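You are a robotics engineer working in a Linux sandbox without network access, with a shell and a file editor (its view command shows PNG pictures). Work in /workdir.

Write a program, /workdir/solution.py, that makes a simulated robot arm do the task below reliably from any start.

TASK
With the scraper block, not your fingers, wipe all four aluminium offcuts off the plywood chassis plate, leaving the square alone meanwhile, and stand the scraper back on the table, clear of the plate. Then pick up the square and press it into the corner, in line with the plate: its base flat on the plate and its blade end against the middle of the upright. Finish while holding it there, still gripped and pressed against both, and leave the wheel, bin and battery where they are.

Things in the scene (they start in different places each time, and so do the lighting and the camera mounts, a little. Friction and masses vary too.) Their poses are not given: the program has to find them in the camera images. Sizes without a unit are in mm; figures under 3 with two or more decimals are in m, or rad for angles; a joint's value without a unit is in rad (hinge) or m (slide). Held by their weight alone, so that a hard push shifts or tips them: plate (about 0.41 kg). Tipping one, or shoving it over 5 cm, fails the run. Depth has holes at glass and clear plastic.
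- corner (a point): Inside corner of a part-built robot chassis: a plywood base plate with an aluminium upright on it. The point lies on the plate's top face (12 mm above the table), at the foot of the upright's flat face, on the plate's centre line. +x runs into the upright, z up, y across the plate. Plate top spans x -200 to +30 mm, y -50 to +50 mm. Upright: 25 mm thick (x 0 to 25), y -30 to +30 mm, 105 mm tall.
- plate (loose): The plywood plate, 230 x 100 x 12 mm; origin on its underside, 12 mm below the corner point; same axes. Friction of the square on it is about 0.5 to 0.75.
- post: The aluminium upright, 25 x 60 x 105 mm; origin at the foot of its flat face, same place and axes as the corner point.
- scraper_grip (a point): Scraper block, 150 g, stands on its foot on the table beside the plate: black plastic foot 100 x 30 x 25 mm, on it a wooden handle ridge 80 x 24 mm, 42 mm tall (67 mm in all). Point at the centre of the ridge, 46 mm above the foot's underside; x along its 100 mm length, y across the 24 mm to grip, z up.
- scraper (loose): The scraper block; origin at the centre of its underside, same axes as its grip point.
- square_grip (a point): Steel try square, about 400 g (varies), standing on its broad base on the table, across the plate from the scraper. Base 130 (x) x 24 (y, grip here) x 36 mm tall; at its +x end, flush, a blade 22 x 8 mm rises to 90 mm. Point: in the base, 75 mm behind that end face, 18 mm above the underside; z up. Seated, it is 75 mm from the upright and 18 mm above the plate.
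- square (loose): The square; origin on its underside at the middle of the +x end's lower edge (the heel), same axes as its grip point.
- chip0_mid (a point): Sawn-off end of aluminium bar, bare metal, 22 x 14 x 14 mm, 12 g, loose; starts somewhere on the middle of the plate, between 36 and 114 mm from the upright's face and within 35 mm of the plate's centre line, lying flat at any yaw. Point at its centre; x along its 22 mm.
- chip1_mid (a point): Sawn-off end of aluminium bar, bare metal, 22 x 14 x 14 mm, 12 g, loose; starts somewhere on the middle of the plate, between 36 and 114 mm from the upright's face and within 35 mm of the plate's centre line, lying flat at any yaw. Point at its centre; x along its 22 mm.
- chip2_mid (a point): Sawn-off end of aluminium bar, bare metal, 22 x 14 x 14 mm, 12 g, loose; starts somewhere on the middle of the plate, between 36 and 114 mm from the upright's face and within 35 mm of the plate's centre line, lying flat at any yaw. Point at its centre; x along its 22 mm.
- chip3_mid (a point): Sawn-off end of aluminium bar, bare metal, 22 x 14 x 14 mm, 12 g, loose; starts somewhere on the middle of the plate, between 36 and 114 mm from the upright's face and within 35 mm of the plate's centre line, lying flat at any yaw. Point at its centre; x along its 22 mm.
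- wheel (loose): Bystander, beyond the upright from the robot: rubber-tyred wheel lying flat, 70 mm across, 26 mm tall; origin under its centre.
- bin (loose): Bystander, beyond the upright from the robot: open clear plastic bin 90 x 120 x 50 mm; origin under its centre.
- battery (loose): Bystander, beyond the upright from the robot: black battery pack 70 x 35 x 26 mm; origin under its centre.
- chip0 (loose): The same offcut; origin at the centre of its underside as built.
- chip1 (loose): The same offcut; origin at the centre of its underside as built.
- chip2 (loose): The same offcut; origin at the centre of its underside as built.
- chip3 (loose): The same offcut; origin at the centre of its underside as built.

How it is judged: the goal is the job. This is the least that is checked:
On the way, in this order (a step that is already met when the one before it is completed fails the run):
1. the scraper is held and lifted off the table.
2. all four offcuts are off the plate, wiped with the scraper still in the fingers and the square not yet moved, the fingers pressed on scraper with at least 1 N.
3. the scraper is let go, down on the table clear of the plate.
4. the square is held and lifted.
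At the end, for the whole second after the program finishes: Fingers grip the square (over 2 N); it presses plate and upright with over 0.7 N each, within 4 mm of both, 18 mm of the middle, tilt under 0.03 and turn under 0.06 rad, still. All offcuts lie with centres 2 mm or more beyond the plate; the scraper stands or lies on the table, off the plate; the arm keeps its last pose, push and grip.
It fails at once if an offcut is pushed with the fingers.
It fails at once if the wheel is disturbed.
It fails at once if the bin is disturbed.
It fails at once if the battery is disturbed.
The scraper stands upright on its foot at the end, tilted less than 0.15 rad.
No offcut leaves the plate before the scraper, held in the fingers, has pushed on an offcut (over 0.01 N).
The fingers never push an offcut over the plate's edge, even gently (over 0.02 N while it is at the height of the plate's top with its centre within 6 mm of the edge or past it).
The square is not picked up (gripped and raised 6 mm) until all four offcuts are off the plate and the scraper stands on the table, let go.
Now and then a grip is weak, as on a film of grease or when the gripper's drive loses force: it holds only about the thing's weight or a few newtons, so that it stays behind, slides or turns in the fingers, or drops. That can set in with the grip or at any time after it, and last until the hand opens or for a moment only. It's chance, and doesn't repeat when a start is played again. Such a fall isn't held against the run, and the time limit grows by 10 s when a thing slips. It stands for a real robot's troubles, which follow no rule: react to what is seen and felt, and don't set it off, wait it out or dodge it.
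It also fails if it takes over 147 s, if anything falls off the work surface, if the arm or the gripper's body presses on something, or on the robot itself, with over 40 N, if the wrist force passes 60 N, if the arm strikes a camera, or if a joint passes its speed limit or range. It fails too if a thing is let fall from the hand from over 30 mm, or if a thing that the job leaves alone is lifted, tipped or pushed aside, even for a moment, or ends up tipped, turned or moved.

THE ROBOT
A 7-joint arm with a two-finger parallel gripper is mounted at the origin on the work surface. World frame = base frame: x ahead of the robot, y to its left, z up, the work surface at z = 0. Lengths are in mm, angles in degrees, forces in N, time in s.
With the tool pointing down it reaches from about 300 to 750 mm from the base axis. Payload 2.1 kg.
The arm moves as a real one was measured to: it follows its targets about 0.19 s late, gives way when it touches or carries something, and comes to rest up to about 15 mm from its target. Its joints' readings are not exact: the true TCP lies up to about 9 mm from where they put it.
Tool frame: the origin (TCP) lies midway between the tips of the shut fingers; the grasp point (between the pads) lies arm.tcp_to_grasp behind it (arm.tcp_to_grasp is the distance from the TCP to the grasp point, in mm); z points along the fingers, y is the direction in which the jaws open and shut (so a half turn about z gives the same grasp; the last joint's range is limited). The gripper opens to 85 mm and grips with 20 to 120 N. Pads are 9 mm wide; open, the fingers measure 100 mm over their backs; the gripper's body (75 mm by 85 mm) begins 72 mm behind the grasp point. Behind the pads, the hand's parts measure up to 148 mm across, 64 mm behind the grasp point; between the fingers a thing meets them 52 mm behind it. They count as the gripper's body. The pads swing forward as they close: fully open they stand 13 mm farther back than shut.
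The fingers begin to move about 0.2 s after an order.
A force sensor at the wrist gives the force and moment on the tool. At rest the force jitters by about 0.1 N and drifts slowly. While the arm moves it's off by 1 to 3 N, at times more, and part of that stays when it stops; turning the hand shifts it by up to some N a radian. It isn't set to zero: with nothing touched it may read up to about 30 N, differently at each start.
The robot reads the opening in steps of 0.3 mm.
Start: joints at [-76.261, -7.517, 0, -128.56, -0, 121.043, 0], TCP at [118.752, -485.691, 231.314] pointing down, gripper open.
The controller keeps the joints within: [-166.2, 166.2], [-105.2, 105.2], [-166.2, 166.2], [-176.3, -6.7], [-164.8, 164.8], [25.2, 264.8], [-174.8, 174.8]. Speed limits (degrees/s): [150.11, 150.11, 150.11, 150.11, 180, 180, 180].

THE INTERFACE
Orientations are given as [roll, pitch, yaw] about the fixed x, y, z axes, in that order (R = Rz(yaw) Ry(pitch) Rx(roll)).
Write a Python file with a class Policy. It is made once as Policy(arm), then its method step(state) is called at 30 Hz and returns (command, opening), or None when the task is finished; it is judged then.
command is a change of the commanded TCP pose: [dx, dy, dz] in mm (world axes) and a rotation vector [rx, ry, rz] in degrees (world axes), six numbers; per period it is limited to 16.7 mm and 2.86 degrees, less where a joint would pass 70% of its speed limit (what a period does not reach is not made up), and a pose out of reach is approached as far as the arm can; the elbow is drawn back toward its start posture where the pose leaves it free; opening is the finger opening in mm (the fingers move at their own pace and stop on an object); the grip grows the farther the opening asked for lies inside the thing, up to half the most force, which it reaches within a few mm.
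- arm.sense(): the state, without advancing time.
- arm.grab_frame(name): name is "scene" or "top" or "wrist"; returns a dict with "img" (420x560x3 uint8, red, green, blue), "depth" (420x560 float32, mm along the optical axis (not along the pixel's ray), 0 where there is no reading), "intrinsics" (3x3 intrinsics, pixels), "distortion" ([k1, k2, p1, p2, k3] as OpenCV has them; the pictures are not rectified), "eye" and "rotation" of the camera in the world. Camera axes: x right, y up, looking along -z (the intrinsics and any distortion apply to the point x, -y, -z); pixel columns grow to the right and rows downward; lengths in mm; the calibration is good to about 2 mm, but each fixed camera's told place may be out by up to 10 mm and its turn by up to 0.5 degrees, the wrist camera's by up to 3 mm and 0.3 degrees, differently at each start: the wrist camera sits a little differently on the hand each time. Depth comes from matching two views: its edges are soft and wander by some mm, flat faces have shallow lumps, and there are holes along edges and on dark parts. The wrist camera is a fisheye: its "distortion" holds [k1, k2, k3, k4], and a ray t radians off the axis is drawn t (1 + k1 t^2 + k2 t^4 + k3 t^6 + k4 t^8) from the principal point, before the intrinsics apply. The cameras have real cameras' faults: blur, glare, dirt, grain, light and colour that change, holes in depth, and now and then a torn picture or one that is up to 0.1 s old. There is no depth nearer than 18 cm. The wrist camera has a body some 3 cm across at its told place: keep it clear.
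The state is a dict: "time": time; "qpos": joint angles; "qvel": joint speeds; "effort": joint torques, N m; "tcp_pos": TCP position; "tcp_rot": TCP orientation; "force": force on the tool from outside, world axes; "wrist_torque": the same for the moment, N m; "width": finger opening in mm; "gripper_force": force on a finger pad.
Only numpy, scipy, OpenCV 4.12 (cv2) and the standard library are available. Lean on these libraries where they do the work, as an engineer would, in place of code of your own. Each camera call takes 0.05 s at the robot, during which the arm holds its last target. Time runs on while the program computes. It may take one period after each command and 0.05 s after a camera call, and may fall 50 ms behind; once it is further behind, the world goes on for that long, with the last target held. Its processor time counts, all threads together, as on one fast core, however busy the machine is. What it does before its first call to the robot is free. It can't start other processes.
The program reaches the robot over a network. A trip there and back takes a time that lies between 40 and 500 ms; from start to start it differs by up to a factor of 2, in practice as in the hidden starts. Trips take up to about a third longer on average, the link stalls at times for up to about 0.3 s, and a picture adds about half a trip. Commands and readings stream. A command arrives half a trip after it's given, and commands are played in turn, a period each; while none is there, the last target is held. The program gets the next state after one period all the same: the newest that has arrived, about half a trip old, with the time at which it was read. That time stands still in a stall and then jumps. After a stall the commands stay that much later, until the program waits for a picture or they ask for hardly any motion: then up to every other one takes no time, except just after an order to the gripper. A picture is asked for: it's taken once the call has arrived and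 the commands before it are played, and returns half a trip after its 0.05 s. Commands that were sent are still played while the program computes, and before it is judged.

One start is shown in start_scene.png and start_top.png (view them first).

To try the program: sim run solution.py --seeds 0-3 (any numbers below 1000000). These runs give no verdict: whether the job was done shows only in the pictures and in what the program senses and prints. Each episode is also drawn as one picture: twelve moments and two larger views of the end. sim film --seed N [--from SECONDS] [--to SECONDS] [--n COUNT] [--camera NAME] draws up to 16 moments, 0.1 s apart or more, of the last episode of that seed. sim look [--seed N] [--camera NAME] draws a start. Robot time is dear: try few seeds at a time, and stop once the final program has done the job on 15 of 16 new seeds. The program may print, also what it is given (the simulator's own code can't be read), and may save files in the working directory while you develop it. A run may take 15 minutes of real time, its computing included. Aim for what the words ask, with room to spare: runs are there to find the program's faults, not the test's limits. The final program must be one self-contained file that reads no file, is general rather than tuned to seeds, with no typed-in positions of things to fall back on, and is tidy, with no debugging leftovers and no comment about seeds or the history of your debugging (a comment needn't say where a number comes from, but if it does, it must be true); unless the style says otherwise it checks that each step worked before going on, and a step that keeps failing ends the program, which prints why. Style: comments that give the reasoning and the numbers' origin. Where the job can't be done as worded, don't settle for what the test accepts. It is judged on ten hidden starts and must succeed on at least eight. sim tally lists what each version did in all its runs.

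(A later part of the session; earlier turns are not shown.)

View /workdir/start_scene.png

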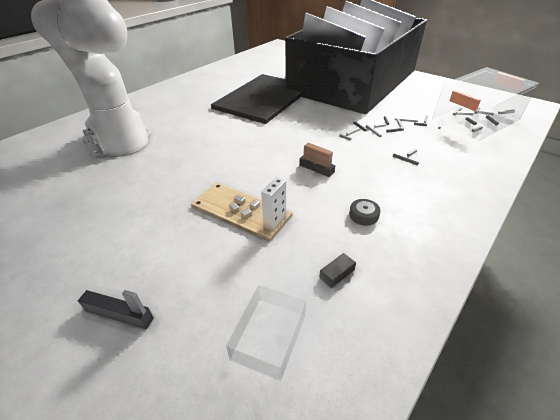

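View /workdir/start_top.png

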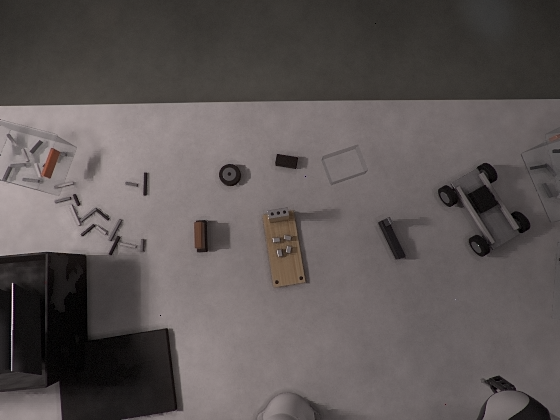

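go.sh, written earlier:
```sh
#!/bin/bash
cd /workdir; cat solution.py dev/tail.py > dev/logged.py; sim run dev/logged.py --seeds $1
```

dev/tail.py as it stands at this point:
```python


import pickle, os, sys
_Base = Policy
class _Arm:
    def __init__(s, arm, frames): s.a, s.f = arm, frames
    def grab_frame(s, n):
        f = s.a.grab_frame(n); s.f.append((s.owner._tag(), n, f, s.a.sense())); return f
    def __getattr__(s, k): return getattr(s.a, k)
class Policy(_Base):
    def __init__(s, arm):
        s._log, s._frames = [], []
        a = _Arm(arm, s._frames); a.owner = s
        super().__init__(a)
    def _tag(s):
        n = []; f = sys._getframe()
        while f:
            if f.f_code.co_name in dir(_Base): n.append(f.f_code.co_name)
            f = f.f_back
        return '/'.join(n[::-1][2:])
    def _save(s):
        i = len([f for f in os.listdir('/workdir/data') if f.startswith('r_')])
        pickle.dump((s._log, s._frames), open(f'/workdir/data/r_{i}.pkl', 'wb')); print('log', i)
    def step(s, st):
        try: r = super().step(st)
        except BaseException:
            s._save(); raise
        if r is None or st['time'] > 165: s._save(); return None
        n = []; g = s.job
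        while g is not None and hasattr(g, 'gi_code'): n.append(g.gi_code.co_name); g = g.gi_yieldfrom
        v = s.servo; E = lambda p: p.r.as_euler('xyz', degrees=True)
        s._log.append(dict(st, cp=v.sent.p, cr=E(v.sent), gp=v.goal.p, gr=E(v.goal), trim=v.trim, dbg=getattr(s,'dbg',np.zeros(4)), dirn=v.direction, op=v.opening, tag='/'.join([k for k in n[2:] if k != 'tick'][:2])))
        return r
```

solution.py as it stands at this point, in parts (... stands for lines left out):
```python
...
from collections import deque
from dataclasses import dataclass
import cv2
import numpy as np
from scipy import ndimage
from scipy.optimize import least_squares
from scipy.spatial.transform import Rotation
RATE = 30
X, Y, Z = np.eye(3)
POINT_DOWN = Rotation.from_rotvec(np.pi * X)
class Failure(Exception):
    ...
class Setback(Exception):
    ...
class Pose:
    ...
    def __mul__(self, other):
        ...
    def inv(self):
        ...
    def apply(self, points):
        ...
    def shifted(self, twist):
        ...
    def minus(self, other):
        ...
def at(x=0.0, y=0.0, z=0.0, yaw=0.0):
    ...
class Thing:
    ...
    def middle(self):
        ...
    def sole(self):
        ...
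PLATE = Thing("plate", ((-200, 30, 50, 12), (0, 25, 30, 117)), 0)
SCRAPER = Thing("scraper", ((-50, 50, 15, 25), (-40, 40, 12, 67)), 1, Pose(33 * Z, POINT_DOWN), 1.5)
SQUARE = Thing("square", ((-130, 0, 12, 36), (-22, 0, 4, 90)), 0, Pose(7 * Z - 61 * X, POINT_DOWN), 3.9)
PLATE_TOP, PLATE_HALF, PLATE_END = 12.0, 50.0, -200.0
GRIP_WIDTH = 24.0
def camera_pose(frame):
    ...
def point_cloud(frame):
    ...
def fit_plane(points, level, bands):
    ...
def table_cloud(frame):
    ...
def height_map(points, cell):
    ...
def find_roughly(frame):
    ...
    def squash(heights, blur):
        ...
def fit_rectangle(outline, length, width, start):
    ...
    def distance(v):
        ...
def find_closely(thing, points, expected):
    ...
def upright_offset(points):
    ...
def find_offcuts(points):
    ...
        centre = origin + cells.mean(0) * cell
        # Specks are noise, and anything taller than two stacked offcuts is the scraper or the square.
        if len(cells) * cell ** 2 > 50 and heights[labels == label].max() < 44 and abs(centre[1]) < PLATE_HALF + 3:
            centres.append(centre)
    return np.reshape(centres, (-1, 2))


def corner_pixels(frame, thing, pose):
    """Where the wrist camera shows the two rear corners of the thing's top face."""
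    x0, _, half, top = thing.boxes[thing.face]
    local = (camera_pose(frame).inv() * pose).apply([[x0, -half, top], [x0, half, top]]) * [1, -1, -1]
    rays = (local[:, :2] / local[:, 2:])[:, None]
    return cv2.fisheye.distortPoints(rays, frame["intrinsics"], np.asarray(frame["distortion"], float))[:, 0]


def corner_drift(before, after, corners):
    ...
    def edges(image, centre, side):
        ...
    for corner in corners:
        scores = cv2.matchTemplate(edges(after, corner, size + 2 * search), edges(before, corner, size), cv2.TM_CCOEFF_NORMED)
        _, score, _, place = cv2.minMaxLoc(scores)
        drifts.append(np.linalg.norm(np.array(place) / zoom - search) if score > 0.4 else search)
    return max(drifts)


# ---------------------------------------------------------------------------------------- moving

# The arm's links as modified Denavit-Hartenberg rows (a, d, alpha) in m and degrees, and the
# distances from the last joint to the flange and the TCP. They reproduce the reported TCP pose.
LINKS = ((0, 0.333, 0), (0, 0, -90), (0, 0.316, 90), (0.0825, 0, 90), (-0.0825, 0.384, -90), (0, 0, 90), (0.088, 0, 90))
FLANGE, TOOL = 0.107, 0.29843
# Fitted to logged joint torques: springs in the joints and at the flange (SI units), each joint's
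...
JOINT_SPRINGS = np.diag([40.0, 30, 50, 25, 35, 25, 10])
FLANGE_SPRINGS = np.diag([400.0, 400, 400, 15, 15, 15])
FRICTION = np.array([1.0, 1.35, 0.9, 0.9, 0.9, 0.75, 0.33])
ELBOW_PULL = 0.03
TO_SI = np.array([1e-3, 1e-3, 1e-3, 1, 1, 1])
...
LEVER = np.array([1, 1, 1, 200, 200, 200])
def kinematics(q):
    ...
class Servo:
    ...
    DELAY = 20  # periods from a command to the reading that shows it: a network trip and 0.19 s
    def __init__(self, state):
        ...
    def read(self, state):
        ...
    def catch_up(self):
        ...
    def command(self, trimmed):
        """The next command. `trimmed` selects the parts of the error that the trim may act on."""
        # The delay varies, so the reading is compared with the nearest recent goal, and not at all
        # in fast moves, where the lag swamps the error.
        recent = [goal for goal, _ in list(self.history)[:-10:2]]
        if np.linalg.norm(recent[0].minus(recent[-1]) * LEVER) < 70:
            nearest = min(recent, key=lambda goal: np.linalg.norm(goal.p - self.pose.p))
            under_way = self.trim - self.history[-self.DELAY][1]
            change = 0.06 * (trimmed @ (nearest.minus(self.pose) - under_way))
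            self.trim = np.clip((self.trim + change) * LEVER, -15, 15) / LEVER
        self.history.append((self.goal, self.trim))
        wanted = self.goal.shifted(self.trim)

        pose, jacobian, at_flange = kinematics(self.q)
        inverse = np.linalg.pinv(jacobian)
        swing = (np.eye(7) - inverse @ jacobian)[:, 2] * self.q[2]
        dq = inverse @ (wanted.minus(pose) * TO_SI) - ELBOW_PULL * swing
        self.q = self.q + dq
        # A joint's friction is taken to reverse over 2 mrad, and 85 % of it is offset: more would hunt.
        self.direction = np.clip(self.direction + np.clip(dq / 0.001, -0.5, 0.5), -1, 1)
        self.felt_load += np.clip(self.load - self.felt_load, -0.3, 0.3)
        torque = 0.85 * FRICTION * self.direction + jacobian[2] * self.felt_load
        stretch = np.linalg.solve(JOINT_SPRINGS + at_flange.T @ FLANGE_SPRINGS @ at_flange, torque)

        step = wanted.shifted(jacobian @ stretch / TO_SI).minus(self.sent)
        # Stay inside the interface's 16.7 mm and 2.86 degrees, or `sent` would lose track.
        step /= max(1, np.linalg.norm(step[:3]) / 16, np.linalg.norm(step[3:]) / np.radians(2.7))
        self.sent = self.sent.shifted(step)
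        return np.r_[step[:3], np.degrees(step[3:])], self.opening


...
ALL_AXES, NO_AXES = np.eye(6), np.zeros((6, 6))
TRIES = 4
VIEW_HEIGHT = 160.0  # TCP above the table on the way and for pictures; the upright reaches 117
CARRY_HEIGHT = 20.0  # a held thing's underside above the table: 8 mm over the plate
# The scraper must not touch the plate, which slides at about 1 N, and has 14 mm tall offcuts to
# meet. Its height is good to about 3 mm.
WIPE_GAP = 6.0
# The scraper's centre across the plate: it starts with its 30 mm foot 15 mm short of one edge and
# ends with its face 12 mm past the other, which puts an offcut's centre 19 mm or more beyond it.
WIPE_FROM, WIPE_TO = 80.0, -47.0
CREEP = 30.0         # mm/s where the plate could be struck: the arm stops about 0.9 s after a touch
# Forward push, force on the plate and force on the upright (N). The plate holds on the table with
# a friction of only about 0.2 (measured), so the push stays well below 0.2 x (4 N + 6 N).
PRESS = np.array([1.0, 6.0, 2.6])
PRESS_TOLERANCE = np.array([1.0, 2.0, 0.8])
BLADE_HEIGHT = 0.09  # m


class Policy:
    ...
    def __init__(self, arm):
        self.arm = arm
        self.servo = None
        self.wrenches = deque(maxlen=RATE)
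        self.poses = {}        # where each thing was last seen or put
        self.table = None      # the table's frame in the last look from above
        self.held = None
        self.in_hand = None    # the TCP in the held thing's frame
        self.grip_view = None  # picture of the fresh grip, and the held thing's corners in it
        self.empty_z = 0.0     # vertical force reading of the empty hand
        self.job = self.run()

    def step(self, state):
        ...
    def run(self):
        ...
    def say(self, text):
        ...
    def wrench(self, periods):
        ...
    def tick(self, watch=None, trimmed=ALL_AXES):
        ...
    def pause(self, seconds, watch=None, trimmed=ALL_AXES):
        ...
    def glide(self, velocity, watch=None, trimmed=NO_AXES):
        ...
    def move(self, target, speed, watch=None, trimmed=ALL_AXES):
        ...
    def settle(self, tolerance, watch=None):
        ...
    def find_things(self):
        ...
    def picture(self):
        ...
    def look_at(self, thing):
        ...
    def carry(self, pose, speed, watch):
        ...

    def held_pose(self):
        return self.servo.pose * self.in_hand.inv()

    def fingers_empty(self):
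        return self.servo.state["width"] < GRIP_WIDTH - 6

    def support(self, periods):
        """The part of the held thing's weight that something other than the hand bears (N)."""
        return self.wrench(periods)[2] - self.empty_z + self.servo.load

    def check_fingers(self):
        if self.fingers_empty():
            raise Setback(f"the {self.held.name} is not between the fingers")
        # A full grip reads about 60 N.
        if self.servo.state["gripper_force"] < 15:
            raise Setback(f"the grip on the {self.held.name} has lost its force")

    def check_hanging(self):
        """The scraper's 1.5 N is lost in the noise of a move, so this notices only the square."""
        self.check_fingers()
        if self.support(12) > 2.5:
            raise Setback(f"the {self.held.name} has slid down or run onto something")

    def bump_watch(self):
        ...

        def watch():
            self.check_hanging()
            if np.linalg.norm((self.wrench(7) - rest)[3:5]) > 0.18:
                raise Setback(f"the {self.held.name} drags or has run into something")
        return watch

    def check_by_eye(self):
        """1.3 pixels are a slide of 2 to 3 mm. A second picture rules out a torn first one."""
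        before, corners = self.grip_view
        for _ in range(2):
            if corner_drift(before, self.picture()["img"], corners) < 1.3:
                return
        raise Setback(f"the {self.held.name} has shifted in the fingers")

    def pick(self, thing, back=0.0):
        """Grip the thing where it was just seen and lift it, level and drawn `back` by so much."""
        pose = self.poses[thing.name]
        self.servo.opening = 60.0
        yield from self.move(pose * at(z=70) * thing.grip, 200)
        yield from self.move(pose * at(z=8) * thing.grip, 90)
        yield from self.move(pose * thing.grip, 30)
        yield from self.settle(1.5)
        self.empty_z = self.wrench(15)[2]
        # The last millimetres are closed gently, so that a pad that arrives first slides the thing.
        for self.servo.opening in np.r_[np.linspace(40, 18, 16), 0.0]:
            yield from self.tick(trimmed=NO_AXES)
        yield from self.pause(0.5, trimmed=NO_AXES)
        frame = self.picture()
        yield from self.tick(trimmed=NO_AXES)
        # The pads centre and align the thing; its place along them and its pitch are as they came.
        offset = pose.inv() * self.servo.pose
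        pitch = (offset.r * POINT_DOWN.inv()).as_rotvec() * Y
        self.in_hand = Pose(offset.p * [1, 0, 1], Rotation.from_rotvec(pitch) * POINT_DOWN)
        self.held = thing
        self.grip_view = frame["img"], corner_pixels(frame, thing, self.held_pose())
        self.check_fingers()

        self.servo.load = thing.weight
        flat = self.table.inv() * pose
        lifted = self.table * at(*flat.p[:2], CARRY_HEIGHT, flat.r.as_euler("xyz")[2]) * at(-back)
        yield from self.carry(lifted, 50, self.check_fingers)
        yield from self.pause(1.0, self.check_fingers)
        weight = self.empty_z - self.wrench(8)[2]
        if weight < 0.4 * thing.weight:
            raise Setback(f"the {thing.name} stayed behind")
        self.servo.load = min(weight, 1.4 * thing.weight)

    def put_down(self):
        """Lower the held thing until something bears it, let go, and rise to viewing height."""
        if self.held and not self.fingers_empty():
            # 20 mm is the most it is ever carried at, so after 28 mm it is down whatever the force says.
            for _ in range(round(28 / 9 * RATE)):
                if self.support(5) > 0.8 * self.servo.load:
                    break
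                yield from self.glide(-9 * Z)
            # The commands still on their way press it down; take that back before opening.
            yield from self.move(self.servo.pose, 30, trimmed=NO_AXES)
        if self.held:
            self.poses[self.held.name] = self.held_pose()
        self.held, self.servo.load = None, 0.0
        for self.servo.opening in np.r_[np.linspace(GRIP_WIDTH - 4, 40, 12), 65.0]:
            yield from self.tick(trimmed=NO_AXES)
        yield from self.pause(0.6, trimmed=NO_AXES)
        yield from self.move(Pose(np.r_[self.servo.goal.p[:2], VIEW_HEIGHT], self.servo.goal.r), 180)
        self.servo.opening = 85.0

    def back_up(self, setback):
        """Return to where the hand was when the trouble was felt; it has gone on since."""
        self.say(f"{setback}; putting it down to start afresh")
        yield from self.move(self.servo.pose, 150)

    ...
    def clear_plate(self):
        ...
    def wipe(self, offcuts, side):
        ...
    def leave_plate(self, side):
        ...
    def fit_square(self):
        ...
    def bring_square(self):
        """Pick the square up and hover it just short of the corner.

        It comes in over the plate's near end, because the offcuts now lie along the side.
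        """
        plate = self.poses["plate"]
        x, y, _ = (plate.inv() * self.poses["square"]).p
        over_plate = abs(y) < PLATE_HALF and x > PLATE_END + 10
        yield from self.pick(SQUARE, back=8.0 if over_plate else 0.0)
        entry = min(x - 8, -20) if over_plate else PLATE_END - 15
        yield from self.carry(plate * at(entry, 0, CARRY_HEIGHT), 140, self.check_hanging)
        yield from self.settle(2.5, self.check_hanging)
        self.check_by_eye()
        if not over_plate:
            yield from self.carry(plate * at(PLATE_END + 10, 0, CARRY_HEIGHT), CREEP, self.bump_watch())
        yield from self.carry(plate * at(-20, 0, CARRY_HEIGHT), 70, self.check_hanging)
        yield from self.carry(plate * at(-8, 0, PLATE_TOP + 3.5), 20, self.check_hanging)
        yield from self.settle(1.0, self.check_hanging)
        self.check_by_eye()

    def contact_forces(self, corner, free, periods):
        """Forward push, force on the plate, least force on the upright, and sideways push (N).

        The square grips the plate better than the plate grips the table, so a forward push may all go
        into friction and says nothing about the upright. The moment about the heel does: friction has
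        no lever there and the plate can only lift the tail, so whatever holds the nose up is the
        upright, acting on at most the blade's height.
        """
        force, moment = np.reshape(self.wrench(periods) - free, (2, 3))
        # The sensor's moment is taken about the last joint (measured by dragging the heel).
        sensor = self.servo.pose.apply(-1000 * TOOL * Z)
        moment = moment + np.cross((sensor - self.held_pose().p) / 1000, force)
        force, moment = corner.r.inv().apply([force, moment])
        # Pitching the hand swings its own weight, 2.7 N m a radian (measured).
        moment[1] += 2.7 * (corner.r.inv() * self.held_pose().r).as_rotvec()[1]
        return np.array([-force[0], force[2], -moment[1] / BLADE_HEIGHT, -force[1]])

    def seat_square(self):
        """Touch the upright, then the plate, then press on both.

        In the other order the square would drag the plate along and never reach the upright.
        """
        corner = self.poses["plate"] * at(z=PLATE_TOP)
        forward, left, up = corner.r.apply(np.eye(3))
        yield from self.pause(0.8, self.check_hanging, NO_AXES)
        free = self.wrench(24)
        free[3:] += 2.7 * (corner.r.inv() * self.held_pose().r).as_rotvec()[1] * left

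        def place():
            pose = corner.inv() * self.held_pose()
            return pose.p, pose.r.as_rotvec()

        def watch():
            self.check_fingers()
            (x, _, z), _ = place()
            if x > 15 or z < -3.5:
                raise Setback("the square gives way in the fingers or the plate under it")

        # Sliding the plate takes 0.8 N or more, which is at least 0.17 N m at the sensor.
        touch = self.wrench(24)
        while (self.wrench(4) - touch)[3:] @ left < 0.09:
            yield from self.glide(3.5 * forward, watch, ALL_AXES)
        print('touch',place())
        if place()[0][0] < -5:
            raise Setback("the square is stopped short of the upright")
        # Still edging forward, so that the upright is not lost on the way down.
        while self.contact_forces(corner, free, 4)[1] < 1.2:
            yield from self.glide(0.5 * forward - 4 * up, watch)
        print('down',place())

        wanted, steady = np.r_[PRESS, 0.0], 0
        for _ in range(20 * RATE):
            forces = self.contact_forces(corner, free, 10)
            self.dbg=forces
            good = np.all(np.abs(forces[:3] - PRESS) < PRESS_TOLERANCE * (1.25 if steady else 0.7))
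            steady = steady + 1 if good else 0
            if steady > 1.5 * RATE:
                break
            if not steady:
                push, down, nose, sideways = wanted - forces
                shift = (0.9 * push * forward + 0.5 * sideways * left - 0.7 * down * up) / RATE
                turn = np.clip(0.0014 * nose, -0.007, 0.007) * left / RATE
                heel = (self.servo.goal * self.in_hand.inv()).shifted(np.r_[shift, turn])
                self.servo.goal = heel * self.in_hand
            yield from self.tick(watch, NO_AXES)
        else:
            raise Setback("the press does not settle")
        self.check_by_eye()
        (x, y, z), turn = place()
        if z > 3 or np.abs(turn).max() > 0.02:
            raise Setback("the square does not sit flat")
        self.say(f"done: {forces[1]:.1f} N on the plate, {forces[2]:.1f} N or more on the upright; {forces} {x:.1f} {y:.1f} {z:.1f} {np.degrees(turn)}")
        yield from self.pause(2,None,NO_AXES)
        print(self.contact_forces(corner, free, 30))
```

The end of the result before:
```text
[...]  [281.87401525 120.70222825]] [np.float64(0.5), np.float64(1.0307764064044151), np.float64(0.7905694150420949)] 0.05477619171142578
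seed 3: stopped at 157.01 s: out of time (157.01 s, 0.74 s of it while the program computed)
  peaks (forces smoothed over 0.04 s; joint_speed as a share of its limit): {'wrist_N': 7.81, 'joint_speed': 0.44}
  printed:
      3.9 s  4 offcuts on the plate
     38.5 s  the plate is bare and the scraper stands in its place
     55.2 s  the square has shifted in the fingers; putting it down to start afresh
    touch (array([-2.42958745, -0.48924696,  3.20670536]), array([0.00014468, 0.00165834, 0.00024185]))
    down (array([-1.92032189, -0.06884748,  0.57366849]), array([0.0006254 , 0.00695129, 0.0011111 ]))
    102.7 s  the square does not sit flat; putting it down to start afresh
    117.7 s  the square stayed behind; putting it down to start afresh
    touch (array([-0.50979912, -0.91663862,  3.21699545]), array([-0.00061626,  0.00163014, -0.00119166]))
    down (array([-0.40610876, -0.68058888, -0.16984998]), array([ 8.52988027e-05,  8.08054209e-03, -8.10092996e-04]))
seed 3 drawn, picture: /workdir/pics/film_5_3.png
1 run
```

```bash
cd /workdir; sed -i "s/st\['time'\] > 165/st['time'] > 145/" dev/tail.py; sim film --seed 3 --from 46 --to 150 --n 16 --camera wrist; python3 - <<'E'
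import pickle,time
from solution import *
log,fr=pickle.load(open('data/r_0.pkl','rb'))
cv2.imwrite('pics/m.png',np.vstack([np.hstack([cv2.resize(fr[k][2]['img'][y:y+110,195:310,::-1],None,fx=4,fy=4) for k in ks]) for ks,y in(((3,4,5),135),((9,10,11),80))]))
E
```

View /workdir/pics/m.png

```text
picture: /workdir/pics/part_0_3.png
```

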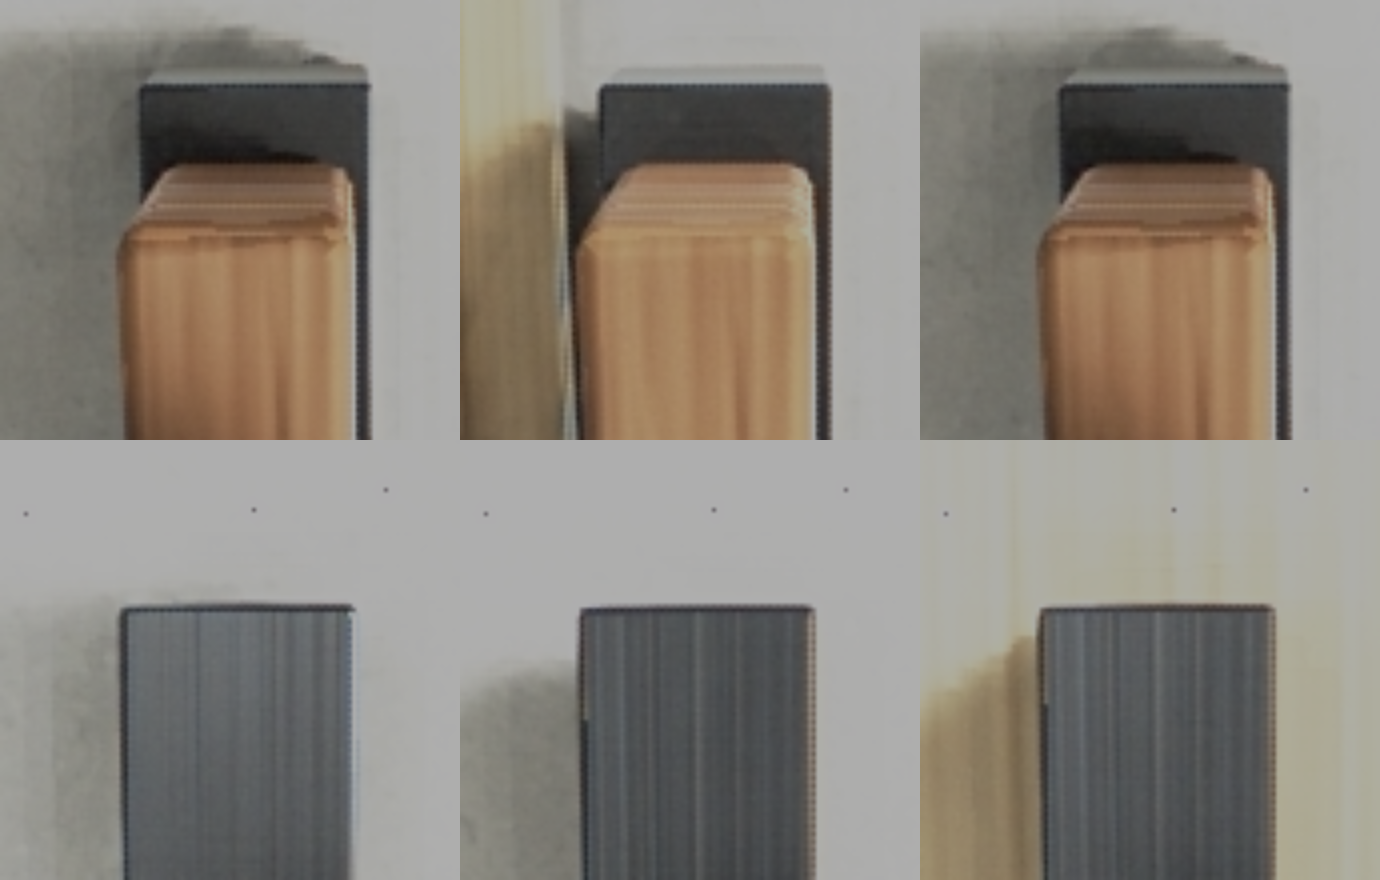

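View /workdir/pics/part_0_3.png

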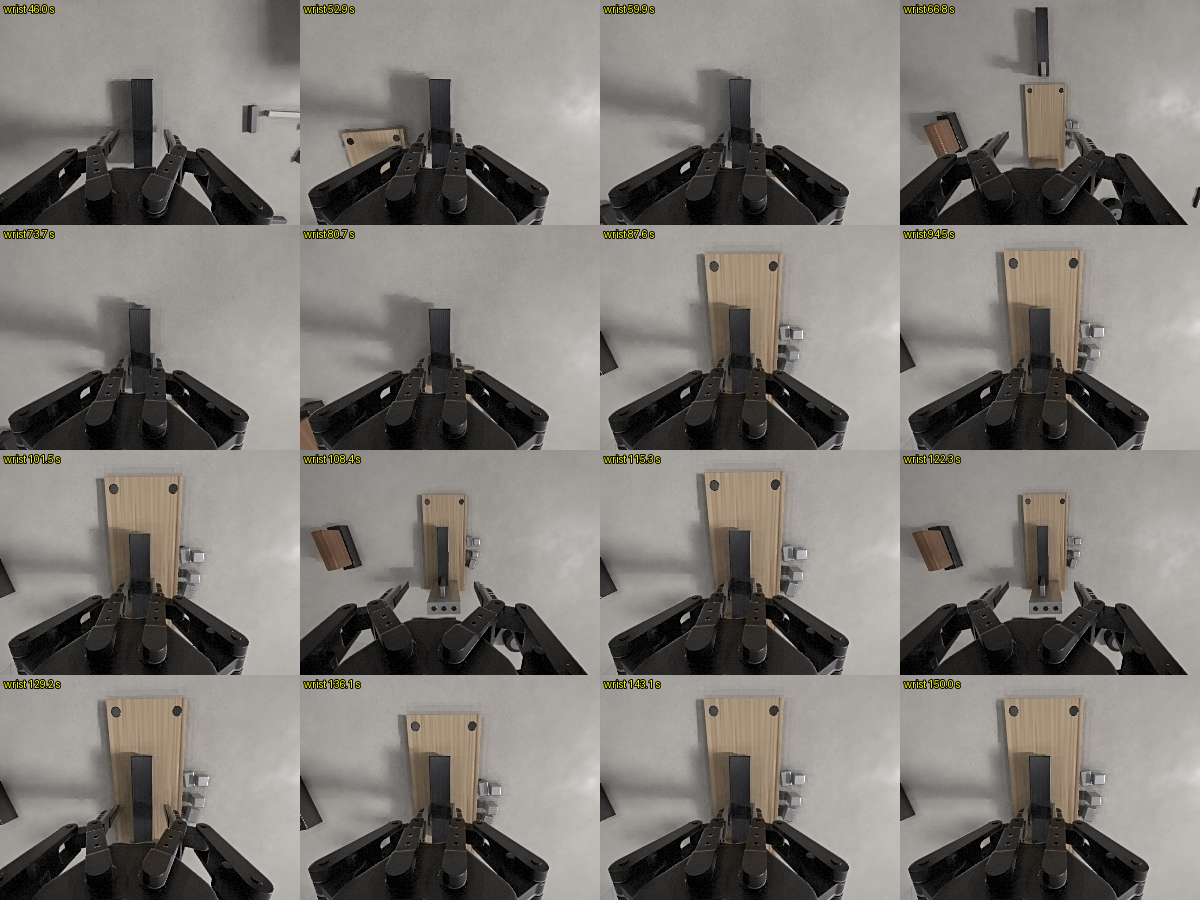

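```bash
cd /workdir; python3 - <<'E'
s=open('solution.py').read()
a=s.index('def corner_pixels');b=s.index('# ---------------------------------------------------------------------------------------- moving')
s=s[:a]+'''def strip_pixels(frame, thing, pose):
    """Wrist camera pixels of two strips across the held thing's top face: at its tail, and by the pads."""
    x0, _, half, top = thing.boxes[thing.face]
    strips = []
    for first in (x0 + 5, thing.grip.p[0] - 20):
        x, y = np.meshgrid(np.linspace(first, first + 12, 25), np.linspace(-half - 4, half + 4, 161), indexing="ij")
        local = (camera_pose(frame).inv() * pose).apply(np.c_[x.ravel(), y.ravel(), np.full(x.size, top)]) * [1, -1, -1]
        rays = (local[:, :2] / local[:, 2:])[:, None]
        pixels = cv2.fisheye.distortPoints(rays, frame["intrinsics"], np.asarray(frame["distortion"], float))
        strips.append(pixels.reshape(*x.shape, 2).astype(np.float32))
    return strips


def sinkage(before, after, strip):
    """How far the strip has sunk away from the camera between two pictures (mm); inf if it is gone.

    A held thing is too near for depth. But its top face is some 140 mm from the camera, so its
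    lengthwise grain and its two edges draw together by 1/140 for each mm that it slides down.
    """
    def profile(image):
        across = cv2.remap(image.mean(2).astype(np.float32), strip, None, cv2.INTER_CUBIC).mean(0)
        slope = ndimage.gaussian_filter1d(np.log(across + 10), 1.5, order=1)
        # Capping the slope lets the faint grain count as much as edges, whose look follows the light.
        return np.tanh(slope / (2 * np.median(np.abs(slope)) + 1e-6))

    old, new = profile(before), profile(after)
    middle = len(old) // 2
    offsets = np.arange(-70, 71)  # samples of 0.2 mm: the face and 2 mm beside it
    sunk, shift = (grid.reshape(-1, 1) for grid in np.meshgrid(np.arange(-12, 25, 0.5), np.arange(-3, 3.1, 0.5)))
    # The camera is 11 mm to one side, so a sinking face also drifts toward that side.
    moved = np.interp(middle + (offsets - 55) * 140 / (140 + sunk) + 55 + shift, np.arange(len(new)), new)
    scores = moved @ old[middle + offsets] / np.linalg.norm(moved, axis=1) / np.linalg.norm(old[middle + offsets])
    return sunk[np.argmax(scores), 0], scores.max(), shift[np.argmax(scores), 0], scores[sunk[:,0]==0].max()


'''+s[b:]
a=s.index('    def check_by_eye');b=s.index('    def pick(')
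s=s[:a]+'''    def check_by_eye(self):
        """A second picture rules out a torn first one."""
        before, strips = self.grip_view
        for _ in range(2):
            after = self.picture()["img"]
            r=[sinkage(before, after, strip) for strip in strips];print('eye',np.round(r,2).tolist())
            if all(abs(k[0]) < 3 for k in r):
                return
        raise Setback(f"the {self.held.name} has shifted in the fingers")

'''+s[b:]
s=s.replace('corner_pixels(frame','strip_pixels(frame').replace("and the held thing's corners in it","and where to watch the held thing in it")
open('solution.py','w').write(s)
E
cat > dev/eye.py <<'E'
import pickle,time,sys
sys.path.insert(0,'/workdir')
from solution import *
log,fr=pickle.load(open('data/r_0.pkl','rb'))
for ref,others,th in((3,(4,5),SCRAPER),(9,(10,11,12),SQUARE)):
    f,st=fr[ref][2:];pose=Pose(st['tcp_pos'],Rotation.from_euler('xyz',st['tcp_rot'],degrees=True))*th.grip.inv()
    c=strip_pixels(f,th,pose);print(c[0][0,[0,-1]],c[1][-1,[0,-1]])
    for k in others:
        for d in(0,5):
            s=140/(140+d);im=cv2.warpAffine(fr[k][2]['img'],np.array([[s,0,279.5*(1-s)],[0,s,115*(1-s)]]),(560,420),flags=cv2.INTER_CUBIC)
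            print(k,d,np.round([sinkage(f['img'],im,x) for x in c],2).tolist())
E
python3 dev/eye.py;  dev/go.sh 3-3
```

```text
[[210.86234 209.03282]
 [292.25882 209.06825]] [[214.53178 271.81638]
 [291.54138 272.52338]]
4 0 [[-4.5, 0.81, 0.0, 0.72], [-2.0, 0.84, 0.0, 0.82]]
4 5 [[0.5, 0.8, 0.0, 0.79], [4.0, 0.85, 0.0, 0.72]]
5 0 [[0.0, 1.0, 0.0, 1.0], [0.0, 0.99, 0.0, 0.99]]
5 5 [[6.5, 0.98, -0.5, 0.72], [5.5, 0.98, 0.0, 0.72]]
[[210.60292 134.35841]
 [292.16016 133.49812]] [[216.3014  266.9634 ]
 [291.04285 267.59607]]
10 0 [[-0.5, 0.79, -0.5, 0.79], [0.0, 0.85, -0.5, 0.85]]
10 5 [[4.5, 0.79, -0.5, 0.65], [5.5, 0.8, -0.5, 0.51]]
11 0 [[0.5, 0.8, -1.0, 0.79], [0.0, 0.78, -0.5, 0.78]]
11 5 [[5.5, 0.8, -1.0, 0.62], [5.5, 0.71, -0.5, 0.45]]
12 0 [[0.5, 0.81, -1.0, 0.81], [0.0, 0.79, -0.5, 0.79]]
12 5 [[5.5, 0.81, -1.0, 0.58], [5.5, 0.72, -0.5, 0.46]]
seed 3: ran (84.23 s, 0.81 s of it while the program computed)
  peaks (forces smoothed over 0.04 s; joint_speed as a share of its limit): {'wrist_N': 4.69, 'joint_speed': 0.29}
  printed:
      3.9 s  4 offcuts on the plate
    eye [[-0.5, 0.99, 0.0, 0.98], [0.0, 0.93, -0.5, 0.93]]
     38.2 s  the plate is bare and the scraper stands in its place
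    eye [[0.0, 0.66, 0.5, 0.66], [1.0, 0.91, 0.0, 0.91]]
    eye [[0.5, 0.64, 0.5, 0.63], [0.5, 0.93, 0.0, 0.92]]
    touch (array([2.08661047, 1.31228007, 3.33604966]), array([0.00125488, 0.00102488, 0.00247865]))
    down (array([ 2.32941376,  0.16422767, -0.42793766]), array([ 0.00160797,  0.00742766, -0.00384988]))
    eye [[0.5, 0.61, 0.5, 0.6], [0.5, 0.93, 0.0, 0.92]]
     79.7 s  done: 5.6 N on the plate, 2.2 N or more on the upright; [ 1.51831759  5.61055149  2.18539177 -0.30590712] 2.9 -0.4 -1.3 [-0.13043217  0.94067145 -0.19094864]
    [ 1.60164746  5.54307364  2.4893322  -0.2410752 ]
    log 2
seed 3 drawn, picture: /workdir/pics/film_6_3.png
1 run
```

```bash
cd /workdir; python3 dev/plot.py data/r_2.pkl 60 86 pics/p.png
```

View /workdir/pics/p.png

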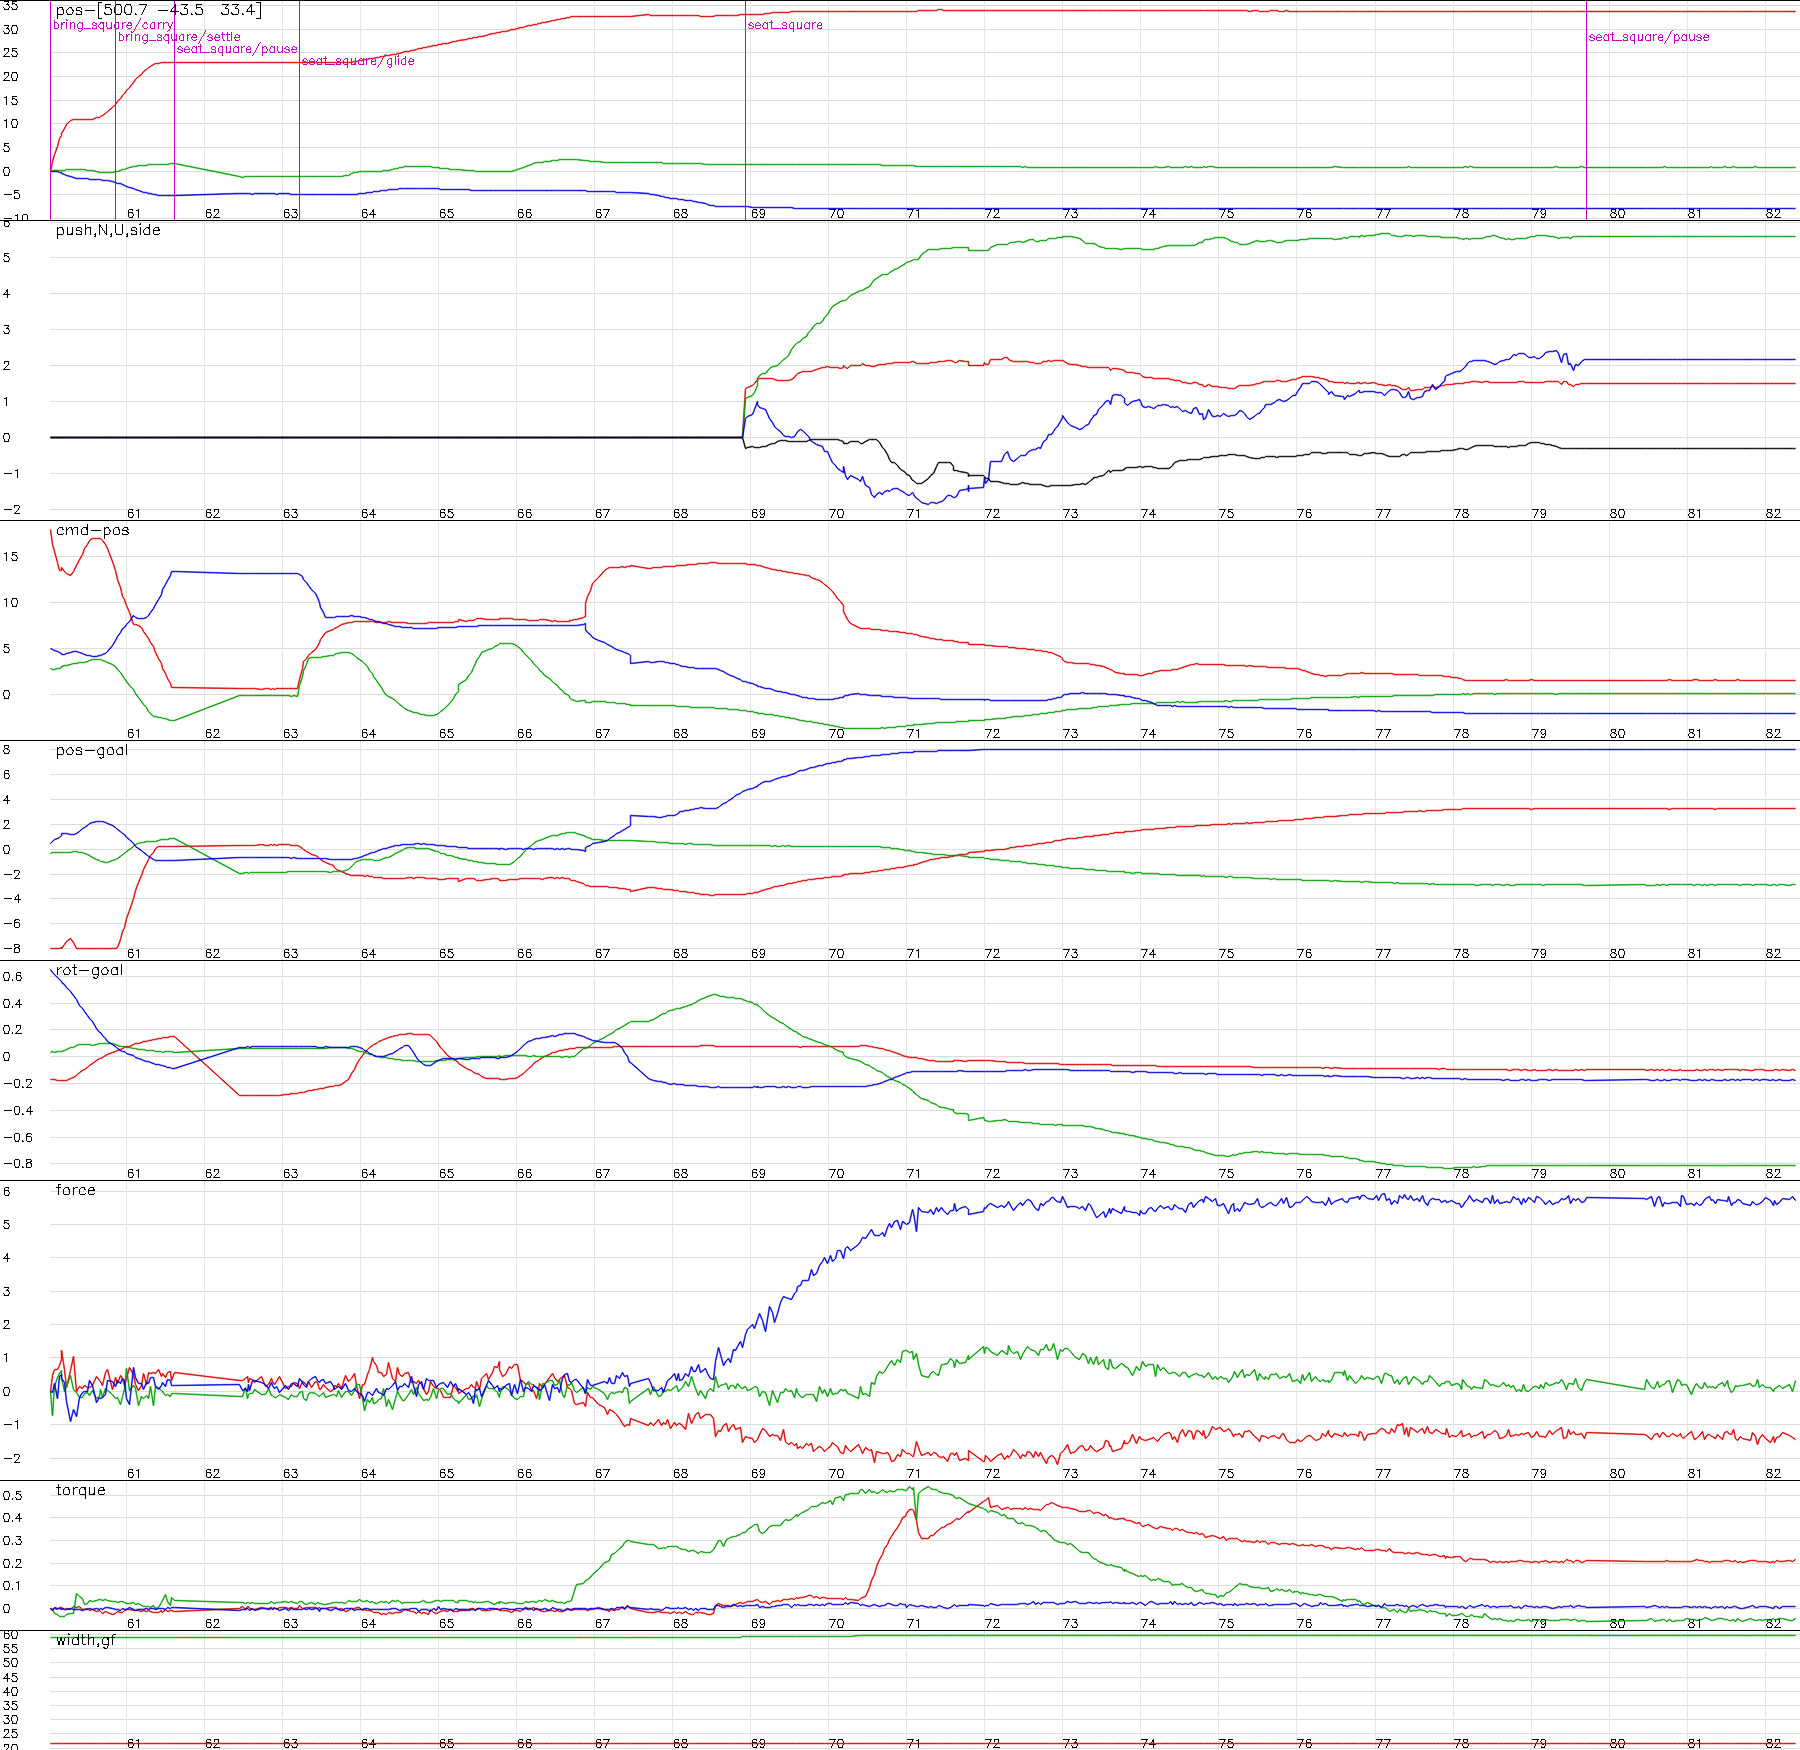

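```bash
cd /workdir; python3 - <<'E'
s=open('solution.py').read()
def rep(a,b):
    global s
    assert s.count(a)==1,a
    s=s.replace(a,b)
def span(a,b,new):
    global s
    i=s.index(a);j=s.index(b,i) if b else len(s);s=s[:i]+new+s[j:]
rep('''    return sunk[np.argmax(scores), 0], scores.max(), shift[np.argmax(scores), 0], scores[sunk[:,0]==0].max()
''','''    print('  eye',sunk[np.argmax(scores), 0], scores.max().round(2), scores[sunk[:,0]==0].max().round(2))
    if scores.max() < 0.25:
        return np.inf
    # Changing light alone can favour a wrong answer, but only slightly.
    return sunk[np.argmax(scores), 0] if scores.max() > scores[sunk[:, 0] == 0].max() + 0.1 else 0.0
''')
rep('''            r=[sinkage(before, after, strip) for strip in strips];print('eye',np.round(r,2).tolist())
            if all(abs(k[0]) < 3 for k in r):
''','''            if all(-6 < sinkage(before, after, strip) < 3 for strip in strips):
''')
rep('''            change = 0.06 * (trimmed @ (nearest.minus(self.pose) - under_way))
            self.trim = np.clip((self.trim + change) * LEVER, -15, 15) / LEVER
''','''            error = trimmed @ (nearest.minus(self.pose) - under_way) * LEVER
            # Chasing the last 0.3 mm would only make the joints stick and slip.
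            error -= np.clip(error, -0.3, 0.3)
            self.trim = np.clip(self.trim * LEVER + 0.055 * error, -15, 15) / LEVER
''')
span('''            # 20 mm is the most''','''            # The commands still''','''            free_z = self.wrench(10)[2]
            # In a weak grip the fingers may just slide down the thing, so the height ends it too.
            while self.wrench(5)[2] < free_z + 1.2 and (self.table.inv() * self.held_pose()).p[2] > -3:
                if (self.table.inv() * self.servo.goal * self.in_hand.inv()).p[2] < -20:
                    break
                yield from self.glide(-9 * Z)
''')
rep('''        yield from self.move(self.servo.pose, 150)
''','''        yield from self.move(self.servo.pose, 150, trimmed=NO_AXES)
        yield from self.pause(0.8, trimmed=NO_AXES)
''')
span('''    def support(self''','''    def check_fingers''','')
rep('''        if self.support(12) > 2.5:''','''        if self.wrench(12)[2] - (self.empty_z - self.servo.load) > 2.5:''')
span('''# Forward push, force on the plate and force''','''class Policy''','''# Aims for the forward push, the force on the plate and the least force on the upright (N), each with
# its tolerance. The plate holds on the table with a friction of only 0.2 to 0.3 (measured), so the
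# push stays well below 0.2 x (4 N + 6 N). A negative third force means that the plate bears behind
# the heel, here 45 mm behind it, which only a base lying flat allows. The final 2.6 N lies between
# the sensor's error in it (about 0.7 N) and the 4 N that would begin to tip the plate.
BED_FLAT = np.array([[1.0, 6.0, -3.0], [1.5, 2.0, 1.8]])
PRESS_HOME = np.array([[1.0, 6.0, 2.6], [0.8, 1.5, 0.5]])
BLADE_HEIGHT = 0.09   # m
HAND_SWING = 2.7      # N m that the hand's and the square's weight add per radian of pitch (measured)


''')
span('''        entry = min(x - 8''','''    def contact_forces''','''        entry = min(x - 8, -20) if over_plate else PLATE_END - 15
        if abs(y) > 90:
            yield from self.carry(plate * at(entry, np.sign(y) * 75, CARRY_HEIGHT), 150, self.check_hanging)
        yield from self.carry(plate * at(entry, 0, CARRY_HEIGHT), 120, self.check_hanging)
        yield from self.settle(2.5, self.check_hanging)
        if not over_plate:
            self.check_by_eye()
            yield from self.carry(plate * at(PLATE_END + 10, 0, CARRY_HEIGHT), CREEP, self.bump_watch())
        yield from self.carry(plate * at(-20, 0, CARRY_HEIGHT), 80, self.check_hanging)
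        # Half a degree nose up, so that it is the heel that finds the upright.
        nose_up = Pose(np.zeros(3), Rotation.from_rotvec(-np.radians(0.5) * Y))
        yield from self.carry(plate * at(-7, 0, PLATE_TOP + 4.5) * nose_up, 20, self.check_hanging)
        yield from self.settle(1.0, self.check_hanging)
        self.check_by_eye()

''')
span('''    def contact_forces''',None,'''    def seat_square(self):
        """Touch the upright, then the plate, bed the base flat, and press on both.

        In the other order the square would drag the plate along and never reach the upright.
        """
        corner = self.poses["plate"] * at(z=PLATE_TOP)
        forward, left, up = corner.r.apply(np.eye(3))

        def place():
            return corner.inv() * self.held_pose()

        def level_wrench(periods):
            return self.wrench(periods) + np.r_[0, 0, 0, HAND_SWING * place().r.as_rotvec()[1] * left]

        yield from self.pause(0.9, self.check_hanging, NO_AXES)
        free = level_wrench(27)

        def feel(periods):
            return self.contact_forces(level_wrench(periods) - free, corner)

        def watch():
            self.check_fingers()
            aim = corner.inv() * self.servo.goal * self.in_hand.inv()
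            if place().p[0] > 15 or place().p[2] < -4 or np.linalg.norm(aim.p) > 30:
                raise Setback("the square gives way in the fingers, or the plate under it")

        # Sliding the plate takes 0.8 N or more, which is about 0.2 N m at the sensor.
        while (level_wrench(4) - free)[3:] @ left < 0.09:
            yield from self.glide(3.5 * forward, watch, ALL_AXES)
        print('touch',place().p.round(1),place().r.as_rotvec(degrees=True).round(2))
        if place().p[0] < -5:
            raise Setback("the square is stopped short of the upright")
        while feel(4)[1] < 1.2:
            yield from self.glide(-4 * up, watch)
        print('down',place().p.round(1),place().r.as_rotvec(degrees=True).round(2))
        forces = yield from self.press(BED_FLAT, 0.2, corner, feel, watch)
        print('flat',place().p.round(1),place().r.as_rotvec(degrees=True).round(2),forces.round(1))
        flat_height = (corner.inv() * self.servo.pose).p[2]
        forces = yield from self.press(PRESS_HOME, 1.8, corner, feel, watch)
        print('home',place().p.round(1),place().r.as_rotvec(degrees=True).round(2),forces.round(1))

        # The fingers flex, so the hand's pitch is not the square's. But if the square had to rock
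        # on its heel to reach the upright, the grip has risen.
        tilt = ((corner.inv() * self.servo.pose).p[2] - flat_height) / -self.in_hand.p[0]
        roll, _, turn = place().r.as_rotvec()
        if tilt > 0.018 or abs(roll) > 0.018 or abs(turn) > 0.03 or abs(place().p[1]) > 9:
            raise Setback("the square does not sit flat and in line")
        self.say(f"done: the square presses {forces[1]:.1f} N on the plate and at least {forces[2]:.1f} N on the upright {tilt:.4f}")

    def contact_forces(self, wrench, corner):
        """Forward push, force on the plate, least force on the upright, and sideways push (N).

        The square grips the plate better than the plate grips the table, so a forward push may all go
        into friction and says nothing about the upright. The moment about the heel does: friction has
        no lever there and the plate can only lift the tail, so whatever holds the nose up is the
        upright, acting on at most the blade's height.
        """
        force, moment = wrench[:3], wrench[3:]
        # The sensor's moment is taken about the last joint (measured by dragging the heel).
        sensor = self.servo.pose.apply(-1000 * TOOL * Z)
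        moment = moment + np.cross((sensor - self.held_pose().p) / 1000, force)
        force, moment = corner.r.inv().apply([force, moment])
        return np.array([-force[0], force[2], -moment[1] / BLADE_HEIGHT, -force[1]])

    def press(self, aim, hold, corner, feel, watch):
        """Shift the goal and turn it about the heel until the forces keep to `aim` for `hold` seconds."""
        wanted, tolerance = aim
        forward, left, up = corner.r.apply(np.eye(3))
        steady = 0
        for _ in range(18 * RATE):
            forces = feel(12)
            self.dbg=forces
            # Once the hand is held still, noise is given more room so that it does not restart it.
            good = np.all(np.abs(forces[:3] - wanted) < tolerance + 0.5 * (steady > 0))
            steady = steady + 1 if good else 0
            if steady > hold * RATE:
                return forces
            if not steady:
                # The arm is a spring of about 0.7 N/mm, and of 5 N on the upright per degree. These
                # rates close some 60 % of an error in a second, which the delay allows.
                push, down, nose, sideways = np.r_[wanted, 0.0] - forces
                shift = 0.9 * push * forward + 0.6 * sideways * left - 0.8 * down * up
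                turn = np.clip(0.002 * nose, -0.01, 0.01) * left
                heel = (self.servo.goal * self.in_hand.inv()).shifted(np.r_[shift, turn] / RATE)
                self.servo.goal = heel * self.in_hand
            yield from self.tick(watch, NO_AXES)
        raise Setback("the press does not settle")
''')
open('solution.py','w').write(s)
E
dev/go.sh 4-7
```

```text
seed 4: ran (80.6 s, 0.69 s of it while the program computed)
  peaks (forces smoothed over 0.04 s; joint_speed as a share of its limit): {'wrist_N': 5.15, 'joint_speed': 0.47}
  printed:
      4.0 s  4 offcuts on the plate
      eye -1.5 0.83 0.81
      eye 0.0 0.82 0.82
     38.6 s  the plate is bare and the scraper stands in its place
      eye -5.0 0.43 0.27
      eye -0.5 0.82 0.81
      eye -1.5 0.39 0.3
      eye -0.5 0.77 0.75
    touch [1.6 0.4 4.6] [ 0.07 -0.41  0.1 ]
    down [1.7 0.1 0.5] [-0.03 -0.09  0.08]
    flat [2.3 0.3 0.6] [ 0.02 -0.24  0.08] [ 1.9  5.7 -4.5  0.7]
    home [ 2.1  0.  -0.8] [ 0.16  1.   -0.05] [1.6 5.5 2.1 0.1]
     79.0 s  done: the square presses 5.5 N on the plate and at least 2.1 N on the upright 0.0001
    log 3
seed 5: ran (114.6 s, 0.77 s of it while the program computed)
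  peaks (forces smoothed over 0.04 s; joint_speed as a share of its limit): {'wrist_N': 5.16, 'joint_speed': 0.37}
  printed:
      4.2 s  4 offcuts on the plate
      eye 0.5 0.81 0.81
      eye 0.0 0.8 0.8
     43.8 s  the plate is bare and the scraper stands in its place
      eye 1.5 0.73 0.71
      eye 0.5 0.66 0.66
      eye 3.5 0.81 0.7
      eye 3.5 0.79 0.68
     69.4 s  the square has shifted in the fingers; putting it down to start afresh
      eye -0.5 0.84 0.84
      eye 0.0 0.87 0.87
    touch [-0.7  0.6  4.6] [-0.05 -0.51 -0.  ]
    down [0.3 0.1 0.3] [-0.15 -0.15  0.  ]
    flat [0.3 0.1 0.2] [-0.15 -0.14  0.  ] [ 1.8  4.4 -4.3  0.5]
    home [ 0.3 -0.2 -1.4] [ 0.04  1.33 -0.1 ] [1.4 5.8 2.2 0.1]
    112.8 s  done: the square presses 5.8 N on the plate and at least 2.2 N on the upright -0.0017
    log 6
seed 6: ran (90.08 s, 0.74 s of it while the program computed)
  peaks (forces smoothed over 0.04 s; joint_speed as a share of its limit): {'wrist_N': 5.13, 'joint_speed': 0.26}
  printed:
      4.0 s  4 offcuts on the plate
      eye 0.5 0.7 0.7
      eye 0.5 0.88 0.87
     40.1 s  the plate is bare and the scraper stands in its place
      eye -1.0 0.63 0.61
      eye -11.0 0.6 0.39
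      eye -2.0 0.62 0.59
      eye -11.5 0.49 0.43
      eye -1.5 0.67 0.63
      eye -0.5 0.55 0.55
    touch [-3.  -0.3  4.4] [-0.1  -0.4   0.05]
    down [-2.7 -0.3  0.5] [-0.1  -0.05  0.05]
    flat [-2.1 -0.2  0.5] [-0.14 -0.15  0.07] [ 1.6  4.4 -4.3 -0.1]
    home [-3.1 -0.6 -1.4] [0.02 2.44 0.03] [1.5 6.3 2.1 0. ]
     88.4 s  done: the square presses 6.3 N on the plate and at least 2.1 N on the upright 0.0136
    log 5
seed 7: ran (88.09 s, 0.76 s of it while the program computed)
  peaks (forces smoothed over 0.04 s; joint_speed as a share of its limit): {'wrist_N': 5.13, 'joint_speed': 0.29}
  printed:
      4.1 s  4 offcuts on the plate
      eye -0.5 0.77 0.76
      eye 2.5 0.7 0.69
     38.5 s  the plate is bare and the scraper stands in its place
      eye 0.0 0.94 0.94
      eye 1.0 0.93 0.91
      eye 0.0 0.92 0.92
      eye 0.5 0.85 0.83
    touch [-2.1  0.4  4.6] [-0.06 -0.42  0.23]
    down [-2.   0.3  0.5] [-0.18 -0.07  0.22]
    flat [-1.9  0.3  0.5] [-0.24 -0.13  0.26] [ 2.7  6.  -4.3  0.3]
    home [-2.9  0.6 -1.1] [-0.21  1.66  0.09] [ 1.3  6.   2.1 -0.1]
     86.4 s  done: the square presses 6.0 N on the plate and at least 2.1 N on the upright 0.0041
    log 4
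seed 4 drawn, picture: /workdir/pics/film_10_4.png
seed 5 drawn, picture: /workdir/pics/film_10_5.png
seed 6 drawn, picture: /workdir/pics/film_10_6.png
seed 7 drawn, picture: /workdir/pics/film_10_7.png
4 run
```

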